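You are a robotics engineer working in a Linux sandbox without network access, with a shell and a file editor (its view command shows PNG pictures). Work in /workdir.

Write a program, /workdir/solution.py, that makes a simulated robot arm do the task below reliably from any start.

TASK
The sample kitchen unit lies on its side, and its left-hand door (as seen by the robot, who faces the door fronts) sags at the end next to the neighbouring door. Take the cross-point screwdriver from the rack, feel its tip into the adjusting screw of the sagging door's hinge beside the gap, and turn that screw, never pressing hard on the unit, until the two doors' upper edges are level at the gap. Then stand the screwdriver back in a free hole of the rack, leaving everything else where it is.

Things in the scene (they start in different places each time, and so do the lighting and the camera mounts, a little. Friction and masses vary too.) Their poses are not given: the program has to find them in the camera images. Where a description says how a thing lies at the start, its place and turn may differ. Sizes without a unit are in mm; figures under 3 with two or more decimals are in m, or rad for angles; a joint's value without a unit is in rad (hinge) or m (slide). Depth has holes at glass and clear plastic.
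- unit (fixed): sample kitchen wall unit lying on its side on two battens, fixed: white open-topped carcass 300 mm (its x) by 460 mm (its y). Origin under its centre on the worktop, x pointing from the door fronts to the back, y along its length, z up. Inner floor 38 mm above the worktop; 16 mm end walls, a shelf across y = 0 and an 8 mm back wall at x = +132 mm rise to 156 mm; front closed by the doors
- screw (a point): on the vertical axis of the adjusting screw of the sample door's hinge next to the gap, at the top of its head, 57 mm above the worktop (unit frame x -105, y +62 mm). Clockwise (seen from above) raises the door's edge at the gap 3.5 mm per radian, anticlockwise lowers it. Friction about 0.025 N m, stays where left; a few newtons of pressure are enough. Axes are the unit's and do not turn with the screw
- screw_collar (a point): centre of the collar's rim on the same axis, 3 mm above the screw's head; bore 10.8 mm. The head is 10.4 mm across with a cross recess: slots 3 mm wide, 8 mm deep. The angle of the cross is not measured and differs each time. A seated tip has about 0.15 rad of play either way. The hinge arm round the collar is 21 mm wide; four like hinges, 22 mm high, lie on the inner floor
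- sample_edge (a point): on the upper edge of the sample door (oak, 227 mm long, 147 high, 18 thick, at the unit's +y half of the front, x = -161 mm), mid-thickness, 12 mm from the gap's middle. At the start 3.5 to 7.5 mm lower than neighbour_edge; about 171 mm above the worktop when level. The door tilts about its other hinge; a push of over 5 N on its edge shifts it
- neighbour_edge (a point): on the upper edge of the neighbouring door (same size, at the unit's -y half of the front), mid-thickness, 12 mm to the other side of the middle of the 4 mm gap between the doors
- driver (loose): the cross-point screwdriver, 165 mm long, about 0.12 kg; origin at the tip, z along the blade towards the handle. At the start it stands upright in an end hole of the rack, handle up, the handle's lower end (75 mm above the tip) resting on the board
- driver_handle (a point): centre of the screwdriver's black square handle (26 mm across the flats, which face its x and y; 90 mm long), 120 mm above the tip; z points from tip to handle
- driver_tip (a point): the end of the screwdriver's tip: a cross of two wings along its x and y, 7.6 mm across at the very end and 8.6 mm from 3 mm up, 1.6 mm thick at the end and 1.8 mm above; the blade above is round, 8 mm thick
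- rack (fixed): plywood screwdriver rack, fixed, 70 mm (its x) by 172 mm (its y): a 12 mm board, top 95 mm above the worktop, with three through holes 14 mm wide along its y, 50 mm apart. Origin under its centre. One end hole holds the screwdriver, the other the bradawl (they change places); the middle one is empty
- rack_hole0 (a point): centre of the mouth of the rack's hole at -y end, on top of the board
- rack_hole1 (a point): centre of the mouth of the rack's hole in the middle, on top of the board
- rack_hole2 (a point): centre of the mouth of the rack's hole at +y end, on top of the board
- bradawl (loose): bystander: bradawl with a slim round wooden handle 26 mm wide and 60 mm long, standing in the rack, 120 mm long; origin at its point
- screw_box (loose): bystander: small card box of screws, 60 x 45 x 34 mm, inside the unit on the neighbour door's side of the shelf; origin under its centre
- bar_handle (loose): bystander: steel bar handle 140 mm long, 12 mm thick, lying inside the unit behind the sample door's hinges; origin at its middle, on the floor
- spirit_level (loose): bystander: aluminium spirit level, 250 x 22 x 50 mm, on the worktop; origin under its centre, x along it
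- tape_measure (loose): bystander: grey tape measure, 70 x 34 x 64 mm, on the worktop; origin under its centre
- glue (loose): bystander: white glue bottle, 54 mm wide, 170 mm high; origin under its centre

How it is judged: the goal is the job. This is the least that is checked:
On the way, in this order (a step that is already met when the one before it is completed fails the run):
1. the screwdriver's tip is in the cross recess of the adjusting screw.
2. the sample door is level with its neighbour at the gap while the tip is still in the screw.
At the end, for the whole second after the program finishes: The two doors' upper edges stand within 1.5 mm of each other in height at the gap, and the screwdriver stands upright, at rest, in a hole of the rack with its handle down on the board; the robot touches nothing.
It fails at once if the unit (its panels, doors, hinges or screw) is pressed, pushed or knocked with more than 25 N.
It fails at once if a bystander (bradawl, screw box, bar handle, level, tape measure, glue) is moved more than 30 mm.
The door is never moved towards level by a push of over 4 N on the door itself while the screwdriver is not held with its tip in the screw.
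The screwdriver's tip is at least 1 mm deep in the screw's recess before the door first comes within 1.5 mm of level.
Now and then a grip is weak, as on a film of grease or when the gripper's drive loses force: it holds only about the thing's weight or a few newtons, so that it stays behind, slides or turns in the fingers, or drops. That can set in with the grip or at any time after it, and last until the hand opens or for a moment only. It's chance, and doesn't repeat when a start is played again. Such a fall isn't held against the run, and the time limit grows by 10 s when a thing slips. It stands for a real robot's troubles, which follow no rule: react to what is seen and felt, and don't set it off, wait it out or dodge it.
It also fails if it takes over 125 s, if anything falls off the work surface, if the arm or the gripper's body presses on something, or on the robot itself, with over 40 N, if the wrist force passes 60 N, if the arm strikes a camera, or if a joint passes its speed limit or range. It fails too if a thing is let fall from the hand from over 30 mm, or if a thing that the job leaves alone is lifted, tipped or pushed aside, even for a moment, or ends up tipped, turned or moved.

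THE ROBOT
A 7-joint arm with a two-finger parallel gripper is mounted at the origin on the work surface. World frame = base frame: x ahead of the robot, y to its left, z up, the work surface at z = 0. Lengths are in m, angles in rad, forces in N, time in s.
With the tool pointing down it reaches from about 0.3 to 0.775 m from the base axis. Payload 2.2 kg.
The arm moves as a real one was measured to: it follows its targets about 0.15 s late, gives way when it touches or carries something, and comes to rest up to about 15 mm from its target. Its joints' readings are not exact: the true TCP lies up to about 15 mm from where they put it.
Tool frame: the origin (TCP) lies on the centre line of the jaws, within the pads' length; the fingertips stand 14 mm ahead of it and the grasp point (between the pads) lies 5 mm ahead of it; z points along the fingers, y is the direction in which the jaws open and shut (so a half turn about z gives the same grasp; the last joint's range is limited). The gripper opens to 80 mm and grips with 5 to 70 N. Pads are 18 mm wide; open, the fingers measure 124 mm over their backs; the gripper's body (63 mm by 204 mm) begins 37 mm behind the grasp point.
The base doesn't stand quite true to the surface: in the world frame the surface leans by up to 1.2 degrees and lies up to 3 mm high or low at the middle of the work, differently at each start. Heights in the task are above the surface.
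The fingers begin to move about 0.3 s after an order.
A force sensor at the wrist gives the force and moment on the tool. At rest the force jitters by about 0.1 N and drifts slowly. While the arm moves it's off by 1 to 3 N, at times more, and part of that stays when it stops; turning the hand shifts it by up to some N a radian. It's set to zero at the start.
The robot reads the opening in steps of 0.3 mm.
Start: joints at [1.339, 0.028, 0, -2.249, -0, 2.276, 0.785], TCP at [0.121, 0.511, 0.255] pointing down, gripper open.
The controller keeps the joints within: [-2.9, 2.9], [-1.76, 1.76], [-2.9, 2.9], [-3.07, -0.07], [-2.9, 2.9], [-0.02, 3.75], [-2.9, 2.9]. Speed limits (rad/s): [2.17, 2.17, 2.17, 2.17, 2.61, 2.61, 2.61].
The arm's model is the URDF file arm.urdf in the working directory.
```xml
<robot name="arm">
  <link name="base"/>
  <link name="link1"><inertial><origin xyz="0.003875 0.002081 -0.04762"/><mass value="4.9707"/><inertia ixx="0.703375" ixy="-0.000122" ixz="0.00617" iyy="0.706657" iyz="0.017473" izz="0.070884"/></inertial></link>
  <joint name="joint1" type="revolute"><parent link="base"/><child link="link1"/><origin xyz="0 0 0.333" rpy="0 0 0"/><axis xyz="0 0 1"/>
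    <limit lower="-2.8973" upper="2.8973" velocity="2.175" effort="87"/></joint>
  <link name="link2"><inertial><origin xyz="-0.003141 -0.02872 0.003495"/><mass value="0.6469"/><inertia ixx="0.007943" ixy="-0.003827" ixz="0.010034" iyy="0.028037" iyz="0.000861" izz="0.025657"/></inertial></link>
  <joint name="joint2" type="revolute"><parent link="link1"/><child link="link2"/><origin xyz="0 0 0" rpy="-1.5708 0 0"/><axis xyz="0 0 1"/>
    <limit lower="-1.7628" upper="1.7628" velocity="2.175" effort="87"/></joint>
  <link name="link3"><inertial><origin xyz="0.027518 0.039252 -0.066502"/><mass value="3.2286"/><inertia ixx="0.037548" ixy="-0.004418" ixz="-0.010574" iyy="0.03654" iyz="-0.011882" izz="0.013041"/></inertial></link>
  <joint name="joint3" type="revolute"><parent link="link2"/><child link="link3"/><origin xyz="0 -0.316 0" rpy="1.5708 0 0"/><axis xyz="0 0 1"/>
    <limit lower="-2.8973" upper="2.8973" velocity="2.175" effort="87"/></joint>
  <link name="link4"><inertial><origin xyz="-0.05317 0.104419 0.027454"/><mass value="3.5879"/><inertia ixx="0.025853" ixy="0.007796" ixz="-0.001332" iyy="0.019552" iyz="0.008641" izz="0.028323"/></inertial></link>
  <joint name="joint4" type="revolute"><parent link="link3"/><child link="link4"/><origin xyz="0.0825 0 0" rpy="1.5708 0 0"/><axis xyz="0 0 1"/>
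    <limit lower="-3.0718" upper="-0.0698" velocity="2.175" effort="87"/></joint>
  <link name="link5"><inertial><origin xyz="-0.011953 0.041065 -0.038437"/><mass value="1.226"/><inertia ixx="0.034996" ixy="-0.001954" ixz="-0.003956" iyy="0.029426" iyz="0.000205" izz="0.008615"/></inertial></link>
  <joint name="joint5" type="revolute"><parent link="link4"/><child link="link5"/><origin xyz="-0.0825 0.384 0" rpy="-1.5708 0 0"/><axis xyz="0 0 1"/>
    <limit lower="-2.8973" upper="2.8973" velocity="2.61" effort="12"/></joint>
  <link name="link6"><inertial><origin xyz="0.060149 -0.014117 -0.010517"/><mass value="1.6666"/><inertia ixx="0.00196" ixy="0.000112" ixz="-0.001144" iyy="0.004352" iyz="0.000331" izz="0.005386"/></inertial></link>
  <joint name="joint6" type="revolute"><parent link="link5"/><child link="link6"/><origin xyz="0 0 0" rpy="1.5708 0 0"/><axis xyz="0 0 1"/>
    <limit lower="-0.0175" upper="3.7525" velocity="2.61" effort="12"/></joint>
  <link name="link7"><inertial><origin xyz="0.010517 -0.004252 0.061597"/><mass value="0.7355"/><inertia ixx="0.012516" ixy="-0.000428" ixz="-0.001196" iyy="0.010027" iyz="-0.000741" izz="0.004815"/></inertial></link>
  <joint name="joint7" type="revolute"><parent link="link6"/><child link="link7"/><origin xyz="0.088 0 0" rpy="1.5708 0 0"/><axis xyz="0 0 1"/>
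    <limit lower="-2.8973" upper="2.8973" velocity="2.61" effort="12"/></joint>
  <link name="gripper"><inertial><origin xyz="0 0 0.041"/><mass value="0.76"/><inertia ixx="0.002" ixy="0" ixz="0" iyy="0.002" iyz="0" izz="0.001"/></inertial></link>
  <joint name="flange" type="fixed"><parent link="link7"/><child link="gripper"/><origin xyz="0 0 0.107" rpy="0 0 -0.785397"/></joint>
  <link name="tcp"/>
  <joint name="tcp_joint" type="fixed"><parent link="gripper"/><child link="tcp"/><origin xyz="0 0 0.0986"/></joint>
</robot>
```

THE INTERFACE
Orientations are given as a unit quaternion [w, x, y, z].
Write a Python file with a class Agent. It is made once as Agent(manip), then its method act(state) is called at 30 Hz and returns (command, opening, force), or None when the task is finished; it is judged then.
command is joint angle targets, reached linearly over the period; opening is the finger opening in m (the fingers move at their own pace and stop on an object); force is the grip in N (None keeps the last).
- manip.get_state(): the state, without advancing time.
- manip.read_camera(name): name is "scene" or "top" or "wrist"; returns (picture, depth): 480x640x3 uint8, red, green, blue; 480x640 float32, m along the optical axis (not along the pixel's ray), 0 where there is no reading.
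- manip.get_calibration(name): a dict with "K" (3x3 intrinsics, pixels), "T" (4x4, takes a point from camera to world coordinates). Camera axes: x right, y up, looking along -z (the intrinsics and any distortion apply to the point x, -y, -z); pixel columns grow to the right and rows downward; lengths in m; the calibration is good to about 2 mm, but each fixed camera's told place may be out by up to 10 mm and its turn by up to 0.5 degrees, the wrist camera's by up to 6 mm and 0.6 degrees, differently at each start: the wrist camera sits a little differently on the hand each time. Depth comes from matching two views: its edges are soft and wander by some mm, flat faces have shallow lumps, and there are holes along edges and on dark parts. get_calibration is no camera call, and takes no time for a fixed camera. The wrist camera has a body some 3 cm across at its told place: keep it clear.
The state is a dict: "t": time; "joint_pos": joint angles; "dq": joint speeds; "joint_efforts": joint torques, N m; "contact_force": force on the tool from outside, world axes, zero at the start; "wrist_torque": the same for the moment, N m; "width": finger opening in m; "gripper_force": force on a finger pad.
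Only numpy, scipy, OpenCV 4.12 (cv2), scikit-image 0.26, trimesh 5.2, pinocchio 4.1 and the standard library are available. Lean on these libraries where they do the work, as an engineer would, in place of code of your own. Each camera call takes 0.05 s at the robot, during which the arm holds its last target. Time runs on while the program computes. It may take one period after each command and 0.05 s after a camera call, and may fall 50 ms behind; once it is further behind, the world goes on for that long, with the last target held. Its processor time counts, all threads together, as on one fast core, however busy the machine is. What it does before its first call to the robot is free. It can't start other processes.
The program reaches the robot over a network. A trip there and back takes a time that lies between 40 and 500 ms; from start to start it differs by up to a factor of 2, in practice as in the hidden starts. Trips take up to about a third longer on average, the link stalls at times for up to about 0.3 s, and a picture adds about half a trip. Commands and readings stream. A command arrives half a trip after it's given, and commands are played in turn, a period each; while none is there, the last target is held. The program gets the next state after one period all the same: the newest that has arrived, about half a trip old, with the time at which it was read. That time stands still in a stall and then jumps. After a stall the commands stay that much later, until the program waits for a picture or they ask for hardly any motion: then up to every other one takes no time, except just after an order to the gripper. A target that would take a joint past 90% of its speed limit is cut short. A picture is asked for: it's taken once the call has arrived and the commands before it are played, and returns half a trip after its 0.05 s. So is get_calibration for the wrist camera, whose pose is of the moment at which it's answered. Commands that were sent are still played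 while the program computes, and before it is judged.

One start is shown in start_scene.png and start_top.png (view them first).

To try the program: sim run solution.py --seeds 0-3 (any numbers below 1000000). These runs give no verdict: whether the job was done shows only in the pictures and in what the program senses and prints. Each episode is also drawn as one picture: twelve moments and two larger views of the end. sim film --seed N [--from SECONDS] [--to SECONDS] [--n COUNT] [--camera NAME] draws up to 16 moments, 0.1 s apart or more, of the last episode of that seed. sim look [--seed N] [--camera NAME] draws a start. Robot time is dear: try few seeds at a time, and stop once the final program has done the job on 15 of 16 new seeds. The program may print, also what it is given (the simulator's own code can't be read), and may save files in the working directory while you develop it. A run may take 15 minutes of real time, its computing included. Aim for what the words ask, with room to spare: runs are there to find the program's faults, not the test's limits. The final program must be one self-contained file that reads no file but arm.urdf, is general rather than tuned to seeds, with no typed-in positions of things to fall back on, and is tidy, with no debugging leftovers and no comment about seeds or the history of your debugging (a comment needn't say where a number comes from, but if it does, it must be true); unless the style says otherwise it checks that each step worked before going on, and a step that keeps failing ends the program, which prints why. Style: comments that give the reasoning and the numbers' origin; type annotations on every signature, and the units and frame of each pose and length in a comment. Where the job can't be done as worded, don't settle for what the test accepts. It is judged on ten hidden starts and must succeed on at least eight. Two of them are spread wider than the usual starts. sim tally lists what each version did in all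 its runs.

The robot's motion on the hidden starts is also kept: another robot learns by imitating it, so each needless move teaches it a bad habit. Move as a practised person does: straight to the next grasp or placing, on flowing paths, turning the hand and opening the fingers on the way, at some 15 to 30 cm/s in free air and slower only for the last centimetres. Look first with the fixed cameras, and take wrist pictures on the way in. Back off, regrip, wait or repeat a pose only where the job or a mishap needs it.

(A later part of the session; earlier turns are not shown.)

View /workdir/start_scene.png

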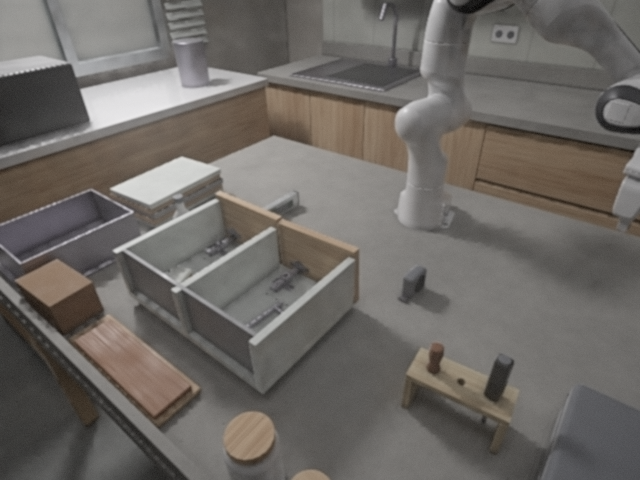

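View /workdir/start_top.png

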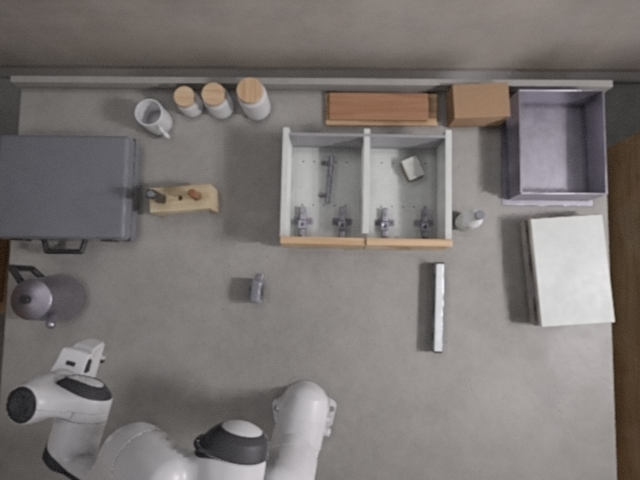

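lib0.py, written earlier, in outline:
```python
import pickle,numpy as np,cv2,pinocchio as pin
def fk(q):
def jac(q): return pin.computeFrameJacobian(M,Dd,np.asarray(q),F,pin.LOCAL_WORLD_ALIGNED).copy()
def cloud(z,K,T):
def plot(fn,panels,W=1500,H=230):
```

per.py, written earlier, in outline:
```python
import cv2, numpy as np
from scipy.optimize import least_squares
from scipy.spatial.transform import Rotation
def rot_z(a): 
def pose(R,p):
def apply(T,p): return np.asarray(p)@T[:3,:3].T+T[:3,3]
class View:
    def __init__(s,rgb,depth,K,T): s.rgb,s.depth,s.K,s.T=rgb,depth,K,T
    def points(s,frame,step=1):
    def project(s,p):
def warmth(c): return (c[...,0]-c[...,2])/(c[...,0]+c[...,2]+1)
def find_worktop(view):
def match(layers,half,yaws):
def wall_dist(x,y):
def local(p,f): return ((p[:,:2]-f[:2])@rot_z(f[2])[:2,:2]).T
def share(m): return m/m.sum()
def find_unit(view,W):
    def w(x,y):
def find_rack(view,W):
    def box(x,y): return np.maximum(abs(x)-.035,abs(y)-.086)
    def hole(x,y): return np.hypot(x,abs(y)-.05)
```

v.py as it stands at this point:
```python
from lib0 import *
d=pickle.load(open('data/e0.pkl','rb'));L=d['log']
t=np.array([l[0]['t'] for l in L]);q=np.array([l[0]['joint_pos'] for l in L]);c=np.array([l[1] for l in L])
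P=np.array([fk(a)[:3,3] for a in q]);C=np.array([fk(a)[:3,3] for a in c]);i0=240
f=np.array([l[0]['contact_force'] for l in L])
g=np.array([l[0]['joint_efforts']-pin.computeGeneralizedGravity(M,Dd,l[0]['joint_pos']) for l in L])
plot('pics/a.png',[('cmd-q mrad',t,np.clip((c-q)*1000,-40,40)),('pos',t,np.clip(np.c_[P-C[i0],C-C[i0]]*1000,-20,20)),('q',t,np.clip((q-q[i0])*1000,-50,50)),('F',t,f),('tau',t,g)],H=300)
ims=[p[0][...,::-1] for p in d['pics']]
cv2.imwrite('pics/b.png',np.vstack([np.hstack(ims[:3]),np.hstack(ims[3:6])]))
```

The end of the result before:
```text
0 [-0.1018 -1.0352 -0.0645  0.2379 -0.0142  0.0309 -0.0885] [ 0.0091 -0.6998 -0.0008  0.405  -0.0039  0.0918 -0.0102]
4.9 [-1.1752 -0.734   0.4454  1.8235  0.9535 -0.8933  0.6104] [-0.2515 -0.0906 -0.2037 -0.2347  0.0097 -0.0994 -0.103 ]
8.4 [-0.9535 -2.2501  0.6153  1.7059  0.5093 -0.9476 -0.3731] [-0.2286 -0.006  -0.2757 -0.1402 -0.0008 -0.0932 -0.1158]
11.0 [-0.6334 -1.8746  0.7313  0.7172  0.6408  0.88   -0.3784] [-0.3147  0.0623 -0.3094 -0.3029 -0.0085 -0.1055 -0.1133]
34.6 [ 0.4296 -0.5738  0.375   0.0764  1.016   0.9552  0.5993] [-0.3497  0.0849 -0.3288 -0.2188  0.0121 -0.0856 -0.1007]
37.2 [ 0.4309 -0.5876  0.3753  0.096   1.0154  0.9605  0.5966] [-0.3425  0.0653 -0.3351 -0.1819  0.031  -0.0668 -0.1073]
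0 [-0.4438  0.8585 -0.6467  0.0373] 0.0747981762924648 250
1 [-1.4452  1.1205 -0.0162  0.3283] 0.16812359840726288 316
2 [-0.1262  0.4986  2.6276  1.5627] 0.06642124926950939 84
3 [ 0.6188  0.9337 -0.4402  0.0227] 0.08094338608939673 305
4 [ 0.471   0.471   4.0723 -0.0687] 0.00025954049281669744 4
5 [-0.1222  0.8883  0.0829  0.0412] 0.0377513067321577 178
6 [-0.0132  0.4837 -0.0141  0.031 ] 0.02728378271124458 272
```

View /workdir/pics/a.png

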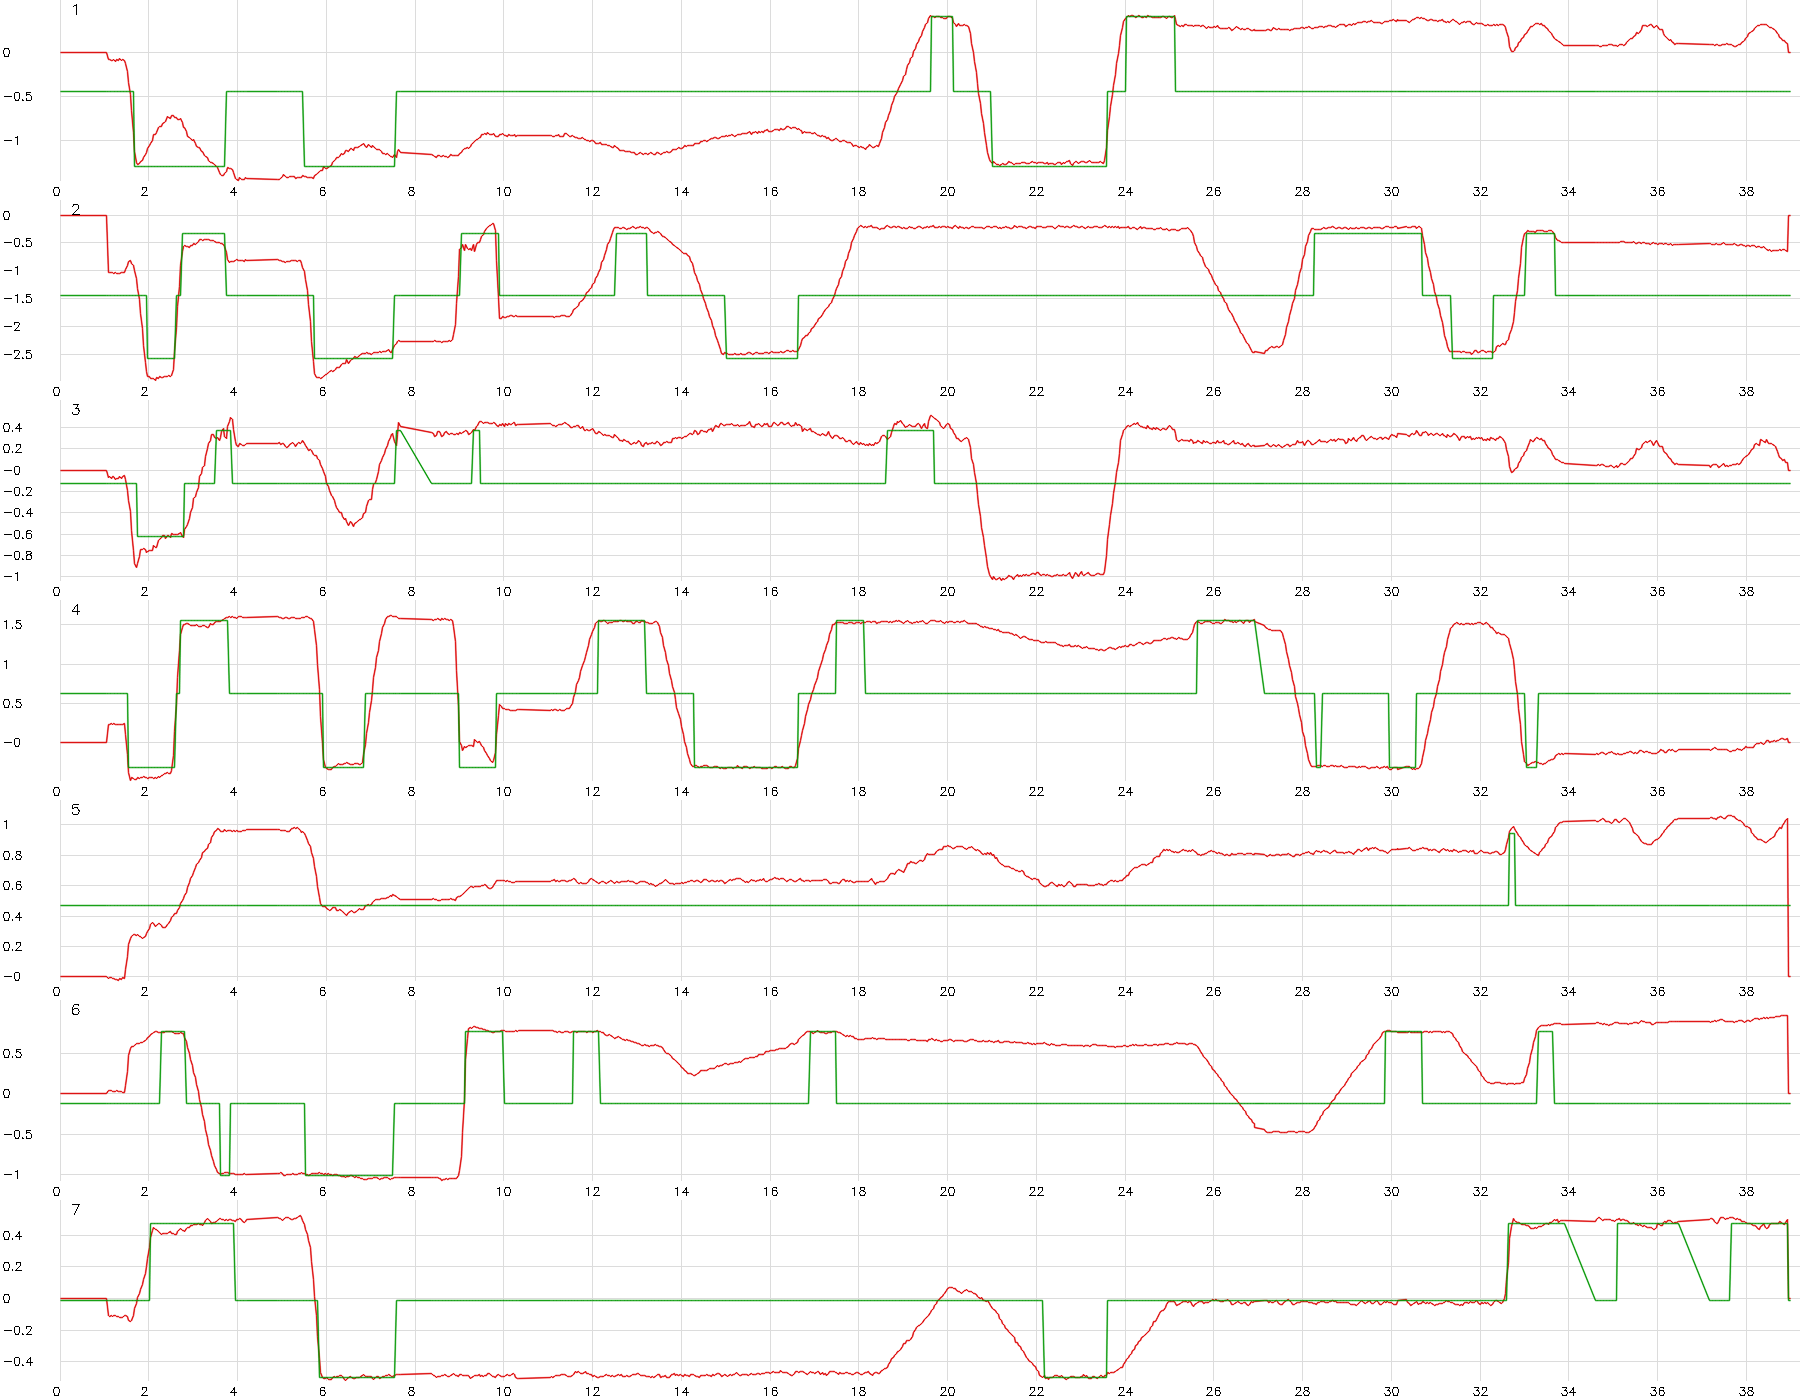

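```bash
cd /workdir; cat > v.py <<'E'
from lib0 import *
from per import *
d=pickle.load(open('data/e0.pkl','rb'))
def level(p,h):
    A=np.c_[p[:,:2],np.ones(len(p))];c=np.array([0,0,np.median(p[:,2])])
    for band in(.008,.003,.0015):
        k=np.abs(A@c-p[:,2])<band;c=np.linalg.lstsq(A[k],p[k,2],rcond=None)[0]
    print('plane',c,(A@c-p[:,2])[k].std())
    return pose(Rotation.from_rotvec([c[1],-c[0],0]).as_matrix(),[0,0,c[2]-h])
def sc(p,a,b,c,ctr,lo,hi,S=10):
    im=np.zeros((600,600,3),np.uint8);p=p[np.argsort(p[:,c])]
    col=cv2.applyColorMap(np.clip((p[:,c]-lo)/(hi-lo)*255,0,255).astype(np.uint8),cv2.COLORMAP_TURBO)[:,0]
    for k in range(0,600,S*5): im[k]=50;im[:,k]=50
    for x,k in zip((p-ctr)*1000*S,col): cv2.circle(im,(int(300+x[a]),int(300-x[b])),1,k.tolist(),-1)
    return im
v=View(*d['pics'][0]);R=d['W']@d['R'];p,c=v.points(R);R=R@level(p[(abs(p[:,2]-.095)<.02)&(abs(p[:,0])<.05)&(abs(p[:,1])<.1)],.095)
p,c=v.points(R);p=p[(np.hypot(p[:,0],p[:,1]-d['e'])<.04)&(p[:,2]>.09)];ctr=np.median(p[p[:,2]>.18],0);print(ctr)
o=[sc(p,0,1,2,ctr,.09,.19),sc(p,0,2,1,ctr-[0,0,.04],ctr[1]-.02,ctr[1]+.02,6)]
for k in range(1,6):
    v=View(*d['pics'][k]);U=d['W']@d['U'];p,c=v.points(U);U=U@level(p[(abs(p[:,2]-.038)<.02)&(abs(p[:,0])<.13)&(abs(p[:,1]-.11)<.09)],.038)
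    p,c=v.points(U);h=p[(np.hypot(p[:,0]+.105,p[:,1]-.062)<.025)];top=np.percentile(h[:,2],92);ctr=h[abs(h[:,2]-top)<.001].mean(0);p[:,:2]-=ctr[:2]-[-.105,.062]
    if k==3:o.append(sc(h,0,1,2,ctr,.048,.063))
    f=lambda x,y,w=.004:1000*np.median(p[(abs(p[:,0]-x)<w)&(abs(p[:,1]-y)<w)&(abs(p[:,2]-.165)<.015),2])
    print(ctr*1000,'shelf',np.array([f(x,0) for x in(-.13,-.1,-.07,-.04)]).round(1),'door',np.array([f(-.161,y) for y in(-.06,-.03,-.012,.012,.03,.06,.09,.12,.15,.18,.21)]).round(1))
cv2.imwrite('pics/a.png',np.hstack(o))
E
python3 v.py 2>/dev/null; sed -n '/^def sc/,/return im/p' v.py >> lib0.py
```

View /workdir/pics/a.png

```text
plane [0.023  0.0014 0.0995] 0.0006124344319422913
[ 0.0025 -0.043   0.1857]
plane [ 0.019  -0.0071  0.0446] 0.0006934222169078803
[-102.8631   53.9429   60.0254] shelf [156.2 156.  156.2 156. ] door [172.4 172.2 172.3 167.2 167.8 168.6 169.3 170.  171.  171.9 172.7]
plane [ 0.0185 -0.0042  0.0444] 0.0006493368624261576
[-103.5285   56.5256   59.9725] shelf [156.1 156.2 156.2 156.2] door [  nan 172.4 172.4 167.3 167.8 168.6 169.3   nan 170.9 171.7   nan]
plane [ 0.0239 -0.0036  0.0449] 0.0006404809969636414
[-103.0542   58.2957   59.9912] shelf [156.2 156.2 156.1 156.2] door [  nan   nan 172.3   nan 167.7 168.6 169.4 170.    nan   nan   nan]
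plane [ 0.0285 -0.006   0.0455] 0.000630415325410448
[-101.4624   59.4268   59.9036] shelf [156.1 156.2 156.2 156.2] door [  nan   nan 172.2 167.3 167.7 168.6 169.5   nan   nan   nan   nan]
plane [ 0.0309 -0.0105  0.0459] 0.0006083378676703047
[-99.5872  59.3783  59.9192] shelf [156.1 156.1 156.2 156.2] door [  nan 172.3 172.3 167.3 167.8 168.6 169.4 170.3   nan   nan   nan]
```

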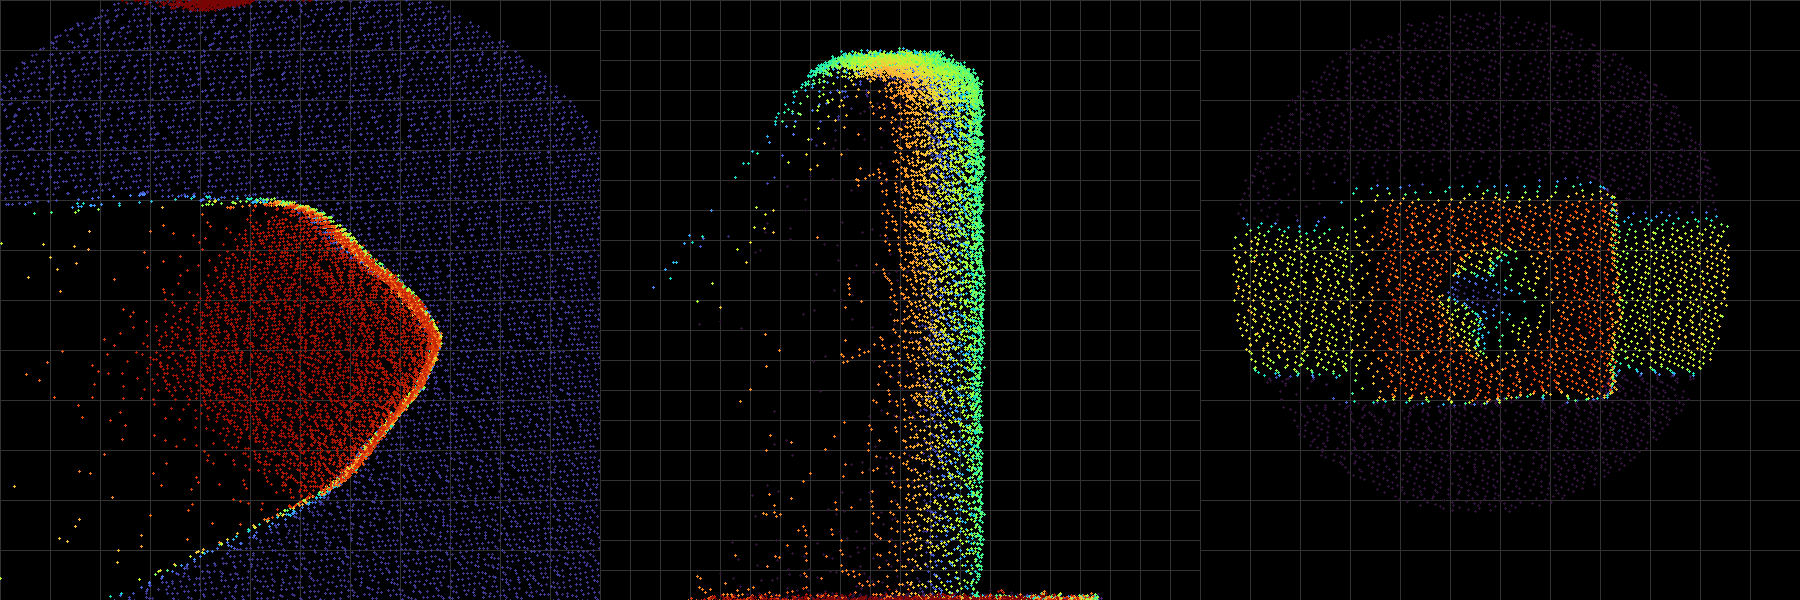

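```bash
cd /workdir; cat per.py > ex2.py; cat >> ex2.py <<'E'
import pinocchio as pin, pickle
cv2.setNumThreads(1)
def level(p,h):
    A=np.c_[p[:,:2],np.ones(len(p))];c=np.array([0,0,np.median(p[:,2])])
    for band in(.008,.003,.0015):
        k=np.abs(A@c-p[:,2])<band;c=np.linalg.lstsq(A[k],p[k,2],rcond=None)[0]
    return pose(Rotation.from_rotvec([c[1],-c[0],0]).as_matrix(),[0,0,c[2]-h])
def hsdf(p):
    d=abs(p-[0,0,.12])-[.009,.009,.041]
    return np.linalg.norm(np.maximum(d,0),axis=1)+np.minimum(d.max(1),0)-.004
def find_handle(v,R,e):
    p,c=v.points(R,2);R=R@level(p[(abs(p[:,2]-.095)<.025)&(abs(p[:,0])<.05)&(abs(p[:,1])<.1)],.095)
    p,c=v.points(R,2);p=p[(np.hypot(p[:,0],p[:,1]-e)<.05)&(p[:,2]>.105)&(p[:,2]<.192)];ctr=np.median(p[p[:,2]>.18],0)
    p=p[np.hypot(*(p-ctr)[:,:2].T)<.022][::2]
    f=min((least_squares(lambda f:hsdf((p-[f[0],f[1],.02])@rot_z(f[2])),[ctr[0],ctr[1],a],loss='cauchy',f_scale=.001,x_scale=[1,1,50]) for a in(0,.52,1.05)),key=lambda r:r.cost)
    print(f.x,np.median(abs(f.fun)));f=f.x
    return R@pose(rot_z(f[2]),[f[0],f[1],.02])
M=pin.buildModelFromUrdf('arm.urdf');Dd=M.createData();F=M.getFrameId('tcp');G=M.getFrameId('gripper');M.gravity.setZero()
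def fk(q):
    pin.framesForwardKinematics(M,Dd,np.asarray(q));return Dd.oMf[F].homogeneous.copy()
def jac(q,F=F): return pin.computeFrameJacobian(M,Dd,np.asarray(q),F,pin.LOCAL_WORLD_ALIGNED).copy()
DOWN=np.diag([1.,-1,-1]);DT=1/30
def ik(p,R,off,q):
    q=q.copy();a=[0,1,3,4,5,6]
    for _ in range(3):
        C=fk(q);r=C[:3,:3]@off;e=np.r_[p-C[:3,3]-r,pin.log3(R@C[:3,:3].T)];J=jac(q);J[:3]-=pin.skew(r)@J[3:]
        q[a]+=np.linalg.solve(J[:,a],e)
    return q
class Agent:
    def __init__(s,m):
        s.m=m;s.g=s.run();s.log=[];s.pics=[];s.open=.08;s.b=np.array([0,-1.,0,.6,0,0,0]);s.f=np.array([.85,1.1,.9,.93,1,.89,.48]);s.P=np.tile(np.diag([.3**2,.15**2]),(7,1,1));s.hist=[];s.c=np.zeros(7);s.s=np.zeros(7);s.v=np.zeros(7);s.a=np.zeros(7)
    def gains(s,q):
        J=jac(q,G)
        return np.diag([40,30,50,25,35,25,10.])+J.T@np.diag([750]*3+[15]*3)@J,np.diag([4,6,5,5,3,2,1.])+J.T@np.diag([37]*3+[2]*3)@J
    def learn(s,st):
        if s.hist and st['t']<=s.hist[-1]['t']: return
        s.hist=s.hist[-4:]+[st];h=s.hist
        if len(h)<5 or h[-1]['t']-h[0]['t']>.2: return
        p=np.polyfit([x['t']-h[2]['t'] for x in h],[x['joint_pos'] for x in h],2);v=p[1];a=2*p[0]
        y=np.mean([x['joint_efforts'] for x in h[1:4]],0)-pin.rnea(M,Dd,p[2],v,a)-.05*a-s.grav(p[2])
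        s.P[:,0,0]+=.3**2*np.linalg.norm(v)*DT
        for j in np.nonzero(abs(v)>.002+abs(a)*2*DT)[0]:
            H=np.array([1,np.sign(v[j])]);k=s.P[j]@H/(H@s.P[j]@H+.08**2+.3**2*(v[:6]@v[:6])+.15**2*(a[:6]@a[:6]))
            r=y[j]-s.b[j]-H[1]*s.f[j];s.b[j]+=k[0]*r;s.f[j]+=k[1]*r;s.P[j]-=np.outer(k,H@s.P[j])
    def grav(s,q):
        M.gravity.linear=np.array([0,0,-9.81]);g=pin.computeGeneralizedGravity(M,Dd,q).copy();M.gravity.setZero();return g
    def act(s,st):
        s.st=st;s.learn(st)
        try: next(s.g)
        except StopIteration:
            pickle.dump(dict(log=s.log,pics=s.pics,W=s.W,U=s.U,R=s.R,e=s.e,X=s.X),open('data/last.pkl','wb'));return None
        K,D=s.gains(s.q);s.s+=np.clip(np.clip(s.v/.0005,-1,1)-s.s,-.5,.5)
        s.cmd=s.q+np.linalg.solve(K,D@s.v+pin.rnea(M,Dd,s.q,s.v,s.a)+s.b-s.c+s.f*s.s)
        s.log.append((st,s.cmd.copy(),s.q.copy(),s.b.copy(),s.f.copy()));return s.cmd,s.open,60.
    def pic(s):
        im,z=s.m.read_camera('wrist');st=s.m.get_state();q=st['joint_pos'];s.pics.append((im,z,s.K,fk(q)@s.X))
        s.c=st['joint_efforts']-s.grav(q)-s.gains(q)[0]@(s.cmd-q)
        print('%.1f'%st['t'],'err',((apply(fk(q),[0,0,.137])-apply(fk(s.q),[0,0,.137]))*1000).round(2),((q-s.q)*1000).round(1),'c',s.c.round(2),st['width'],st['gripper_force'])
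        s.q=q.copy()
        return View(*s.pics[-1])
    def go(s,legs,R,off=np.zeros(3)):
        T0=fk(s.q);p0=apply(T0,off);end=max(a+b for _,a,b in legs);t=np.arange(0,end+3*DT,DT)
        def S(u): u=np.clip(u,0,1);return u**3*(10-15*u+6*u*u)
        P=np.tile(p0,(len(t),1))
        for p,a,b in legs: P+=np.outer(S((t-a)/b),p-p0);p0=p
        w=pin.log3(R@T0[:3,:3].T);Q=[s.q]
        for p,u in zip(P[1:],S(t/end)[1:]): Q.append(ik(p,pin.exp3(w*u)@T0[:3,:3],off,Q[-1]))
        Q=np.array(Q);V=np.gradient(Q,DT,axis=0);A=np.gradient(V,DT,axis=0);V[-1]=A[-1]=0
        for s.q,s.v,s.a in zip(Q[1:],V[1:],A[1:]): yield
    def run(s):
        s.q=s.st['joint_pos'].copy();Z=np.array([0,0,1.])
        c=s.m.get_calibration('top');v=View(*s.m.read_camera('top'),c['K'],c['T'])
        s.W=find_worktop(v);s.U,_=find_unit(v,s.W);s.R,s.e,_,_=find_rack(v,s.W)
        c=s.m.get_calibration('wrist');s.K=c['K'];s.X=inv(fk(s.q))@c['T']
        O=lambda y:s.W[:3,:3]@rot_z(y)@DOWN
        h=apply(s.W@s.R,[0,s.e,.185])
        yield from s.go([(h+Z*.06,0,2.2)],O(.2));v=s.pic()
        e,_=mount_error(View(v.rgb,v.depth,v.K,s.X),.0806);s.X[:3,3]-=e;v.T=fk(s.q)@s.X;print(e)
        Dv=find_handle(v,s.W@s.R,s.e);y=np.arctan2(Dv[1,0],Dv[0,0]);y=(y-.2+np.pi/4)%(np.pi/2)-np.pi/4+.2
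        shift=apply(Dv,[0,0,.165])-h;print('shift',shift)
        g=apply(Dv,[0,0,.139])
        yield from s.go([(g,0,1.2)],O(y));s.pic();s.open=0.
        for i in range(36): yield
        s.pic()
        sc=apply(s.W@s.U,[-.105,.062,.060])+shift;tip=np.array([0,0,.139]);t0=apply(fk(s.q),tip);uy=np.arctan2(s.U[1,0],s.U[0,0])
        yield from s.go([(t0+Z*.2,0,1.3),(sc+Z*.16,.7,2),(sc+Z*.05,2.2,1.2)],O(uy-.3),tip);s.pic()
        yield from s.go([(sc+Z*.02,0,1.4)],O(uy+.7),tip);s.pic()
        for d in([.001,0,0],[0,.001,0],[-.001,-.001,0],[.001,-.001,-.008]):
            T=fk(s.q);yield from s.go([(apply(T,tip)+d,0,.8)],T[:3,:3],tip);s.pic()
        yield from s.go([(sc+Z*.16,0,1.2),(t0+Z*.2,.8,2),(t0+Z*.1,2.3,1.2)],O(y),tip);s.pic()
        yield from s.go([(t0,0,1.5)],O(y),tip);s.pic()
E
for i in 1 2; do sim run ex2.py --seeds $i; cp data/last.pkl data/e$i.pkl; done
cat > v.py <<'E'
from lib0 import *
o=[];pan=[]
for n in(1,2):
    d=pickle.load(open(f'data/e{n}.pkl','rb'));L=d['log']
    t=np.array([l[0]['t'] for l in L])
    pan+=[('b',t,[l[3] for l in L]),('f',t,[l[4] for l in L]),('F',t,[l[0]['contact_force'] for l in L]),('w',t,[[l[0]['width']*1000,l[0]['gripper_force']] for l in L])]
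    ims=[p[0][...,::-1] for p in d['pics']]
    o+=[np.hstack([ims[i] for i in(0,2,3)]),np.hstack([ims[i] for i in(4,8,9)])]
plot('pics/a.png',pan,H=180)
cv2.imwrite('pics/b.png',np.vstack(o))
E
python3 v.py
```

View /workdir/pics/a.png

View /workdir/pics/b.png

```text
seed 1: ran (27.43 s, 0.24 s of it while the program computed)
  peaks (forces smoothed over 0.04 s; joint_speed as a share of its limit): {'wrist_N': 2.35, 'joint_speed': 0.52}
  printed:
    3.8 err [-0.07 -0.32 -0.95] [-0.4  3.2 -0.   3.2  0.4 -3.  -5.6] c [-0.4   0.27 -0.23 -0.03  0.02 -0.05 -0.1 ] 0.079968 0.0
    [-0.00286598 -0.005072   -0.00037917]
    [0.02266023 0.03799714 0.44156889] 0.0005463591643404251
    shift [ 0.0154272  -0.0142878   0.01217466]
    5.8 err [0.4  0.11 0.01] [-0.1  0.5 -0.   0.8 -0.3  0.4 -0.5] c [-0.42  0.25 -0.18 -0.04  0.04 -0.07 -0.12] 0.079968 0.0
    7.6 err [0.   0.01 0.01] [-0.  0.  0.  0. -0.  0.  0.] c [-0.41  0.28 -0.19 -0.06  0.   -0.06 -0.1 ] 0.025536 59.967926144599915
    11.7 err [ 1.    2.83 -0.36] [ 3.6  3.9 -0.   4.2  4.  -0.7 -0.6] c [ 0.02  0.43  0.03 -0.03  0.   -0.07 -0.15] 0.025536 59.969109892845154
    13.7 err [ 0.18 -0.09  0.12] [-0.6  0.2 -0.   0.6  1.2 -0.3 -0.8] c [ 0.05  0.38  0.01 -0.04 -0.05 -0.05 -0.12] 0.025536 59.96920108795166
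    15.2 err [-0.2   0.04  0.11] [ 0.1 -0.1 -0.   0.4  0.  -1.3  0. ] c [ 0.01  0.4   0.02 -0.01 -0.04 -0.05 -0.1 ] 0.025536 59.96913492679596
    16.7 err [-0.03 -0.09  0.01] [-0.1 -0.1 -0.  -0.1 -0.  -0.  -1.8] c [ 0.03  0.36  0.04 -0.01 -0.03 -0.05 -0.1 ] 0.025536 59.96892213821411
    18.1 err [-0.3  -0.12  0.38] [-0.2 -1.6  0.  -1.1  0.  -0.3 -0.7] c [ 0.01  0.39  0.04 -0.01 -0.03 -0.06 -0.12] 0.025536 59.97004687786102
    19.6 err [ 0.22 -0.07 -0.13] [-0.1  0.6 -0.   0.4 -0.1  0.4  0.4] c [ 0.    0.38  0.02 -0.02 -0.03 -0.03 -0.11] 0.025536 59.96910631656647
    23.8 err [ 0.51 -1.37  0.28] [-1.9 -1.7  0.5 -2.  -1.7  0.4 -0.3] c [-0.4   0.28 -0.21 -0.09  0.04 -0.09 -0.07] 0.025536 59.96972143650055
    26.0 err [ 1.16 -0.37  0.2 ] [-0.2  0.8  0.   1.7 -3.8  0.3 -0.1] c [-0.4   0.28 -0.18 -0.05  0.03 -0.08 -0.1 ] 0.025536 59.96927261352539
seed 1 drawn, picture: /workdir/pics/film_14_1.png
1 run
seed 2: ran (26.63 s, 0.22 s of it while the program computed)
  peaks (forces smoothed over 0.04 s; joint_speed as a share of its limit): {'wrist_N': 2.46, 'joint_speed': 0.52}
  printed:
    3.7 err [-1.34 -0.67 -0.32] [ 0.4 -1.7 -0.6 -2.6  0.3 -1.5 -5.5] c [-0.37 -0.13 -0.3  -0.28 -0.01 -0.11 -0.09] 0.079968 0.0
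    [-0.00495629 -0.00059386  0.00067192]
    [ 0.00271387 -0.05637295  0.25302807] 0.0005010517368464855
    shift [-0.00123368 -0.0040208   0.00050327]
    5.5 err [ 0.56  0.47 -0.07] [ 0.1  1.3 -0.   1.5  0.7  0.7 -1. ] c [-0.39 -0.04 -0.29 -0.34 -0.   -0.09 -0.11] 0.079968 0.0
    7.3 err [-0.02  0.02 -0.01] [ 0. -0.  0. -0.  0. -0.  0.] c [-0.39 -0.02 -0.27 -0.37 -0.02 -0.15 -0.12] 0.025536 59.45856539321994
    11.3 err [1.56 0.72 0.11] [1.8 3.  0.  3.6 1.  0.2 1.3] c [-0.35  0.07 -0.37 -0.22  0.   -0.08 -0.11] 0.025536 59.46313648925752
    13.3 err [0.3  0.63 0.06] [ 0.4  0.4 -0.   0.6  3.  -0.3 -2.7] c [-0.38  0.07 -0.37 -0.2  -0.04 -0.06 -0.1 ] 0.025536 59.46316930792818
    14.7 err [-0.36 -0.06  0.1 ] [-0.3 -0.9 -0.  -0.7  0.  -0.5 -0.5] c [-0.37  0.06 -0.37 -0.19 -0.03 -0.1  -0.13] 0.025536 59.463491389685714
    16.1 err [-0.64 -0.11  0.87] [-0.5 -4.2  0.  -2.8  0.  -0.2 -0.7] c [-0.38  0.08 -0.36 -0.21 -0.05 -0.11 -0.1 ] 0.025536 59.461563138283964
    17.5 err [ 0.12 -0.01  0.05] [ 0.1 -0.3  0.  -0.5 -0.   0.9  0.1] c [-0.36  0.09 -0.34 -0.18 -0.06 -0.1  -0.11] 0.025536 59.46205513838095
    18.9 err [ 0.34  0.12 -0.26] [-0.1  0.9 -0.   0.2  1.6  1.2 -0.7] c [-0.38  0.08 -0.36 -0.23 -0.02 -0.08 -0.1 ] 0.025536 59.46299590475519
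    23.0 err [-0.17 -0.11  0.63] [-2.7 -1.8  2.3 -0.8  0.4 -0.4 -0.9] c [-0.38 -0.16 -0.29 -0.26 -0.03 -0.1  -0.12] 0.025536 59.46303196431245
    25.2 err [ 0.47 -0.08  0.13] [-0.2  0.6 -0.5  1.2  0.9 -0.4 -0.2] c [-0.42 -0.03 -0.29 -0.34 -0.02 -0.12 -0.11] 0.025536 59.463221091691594
seed 2 drawn, picture: /workdir/pics/film_15_2.png
1 run
```

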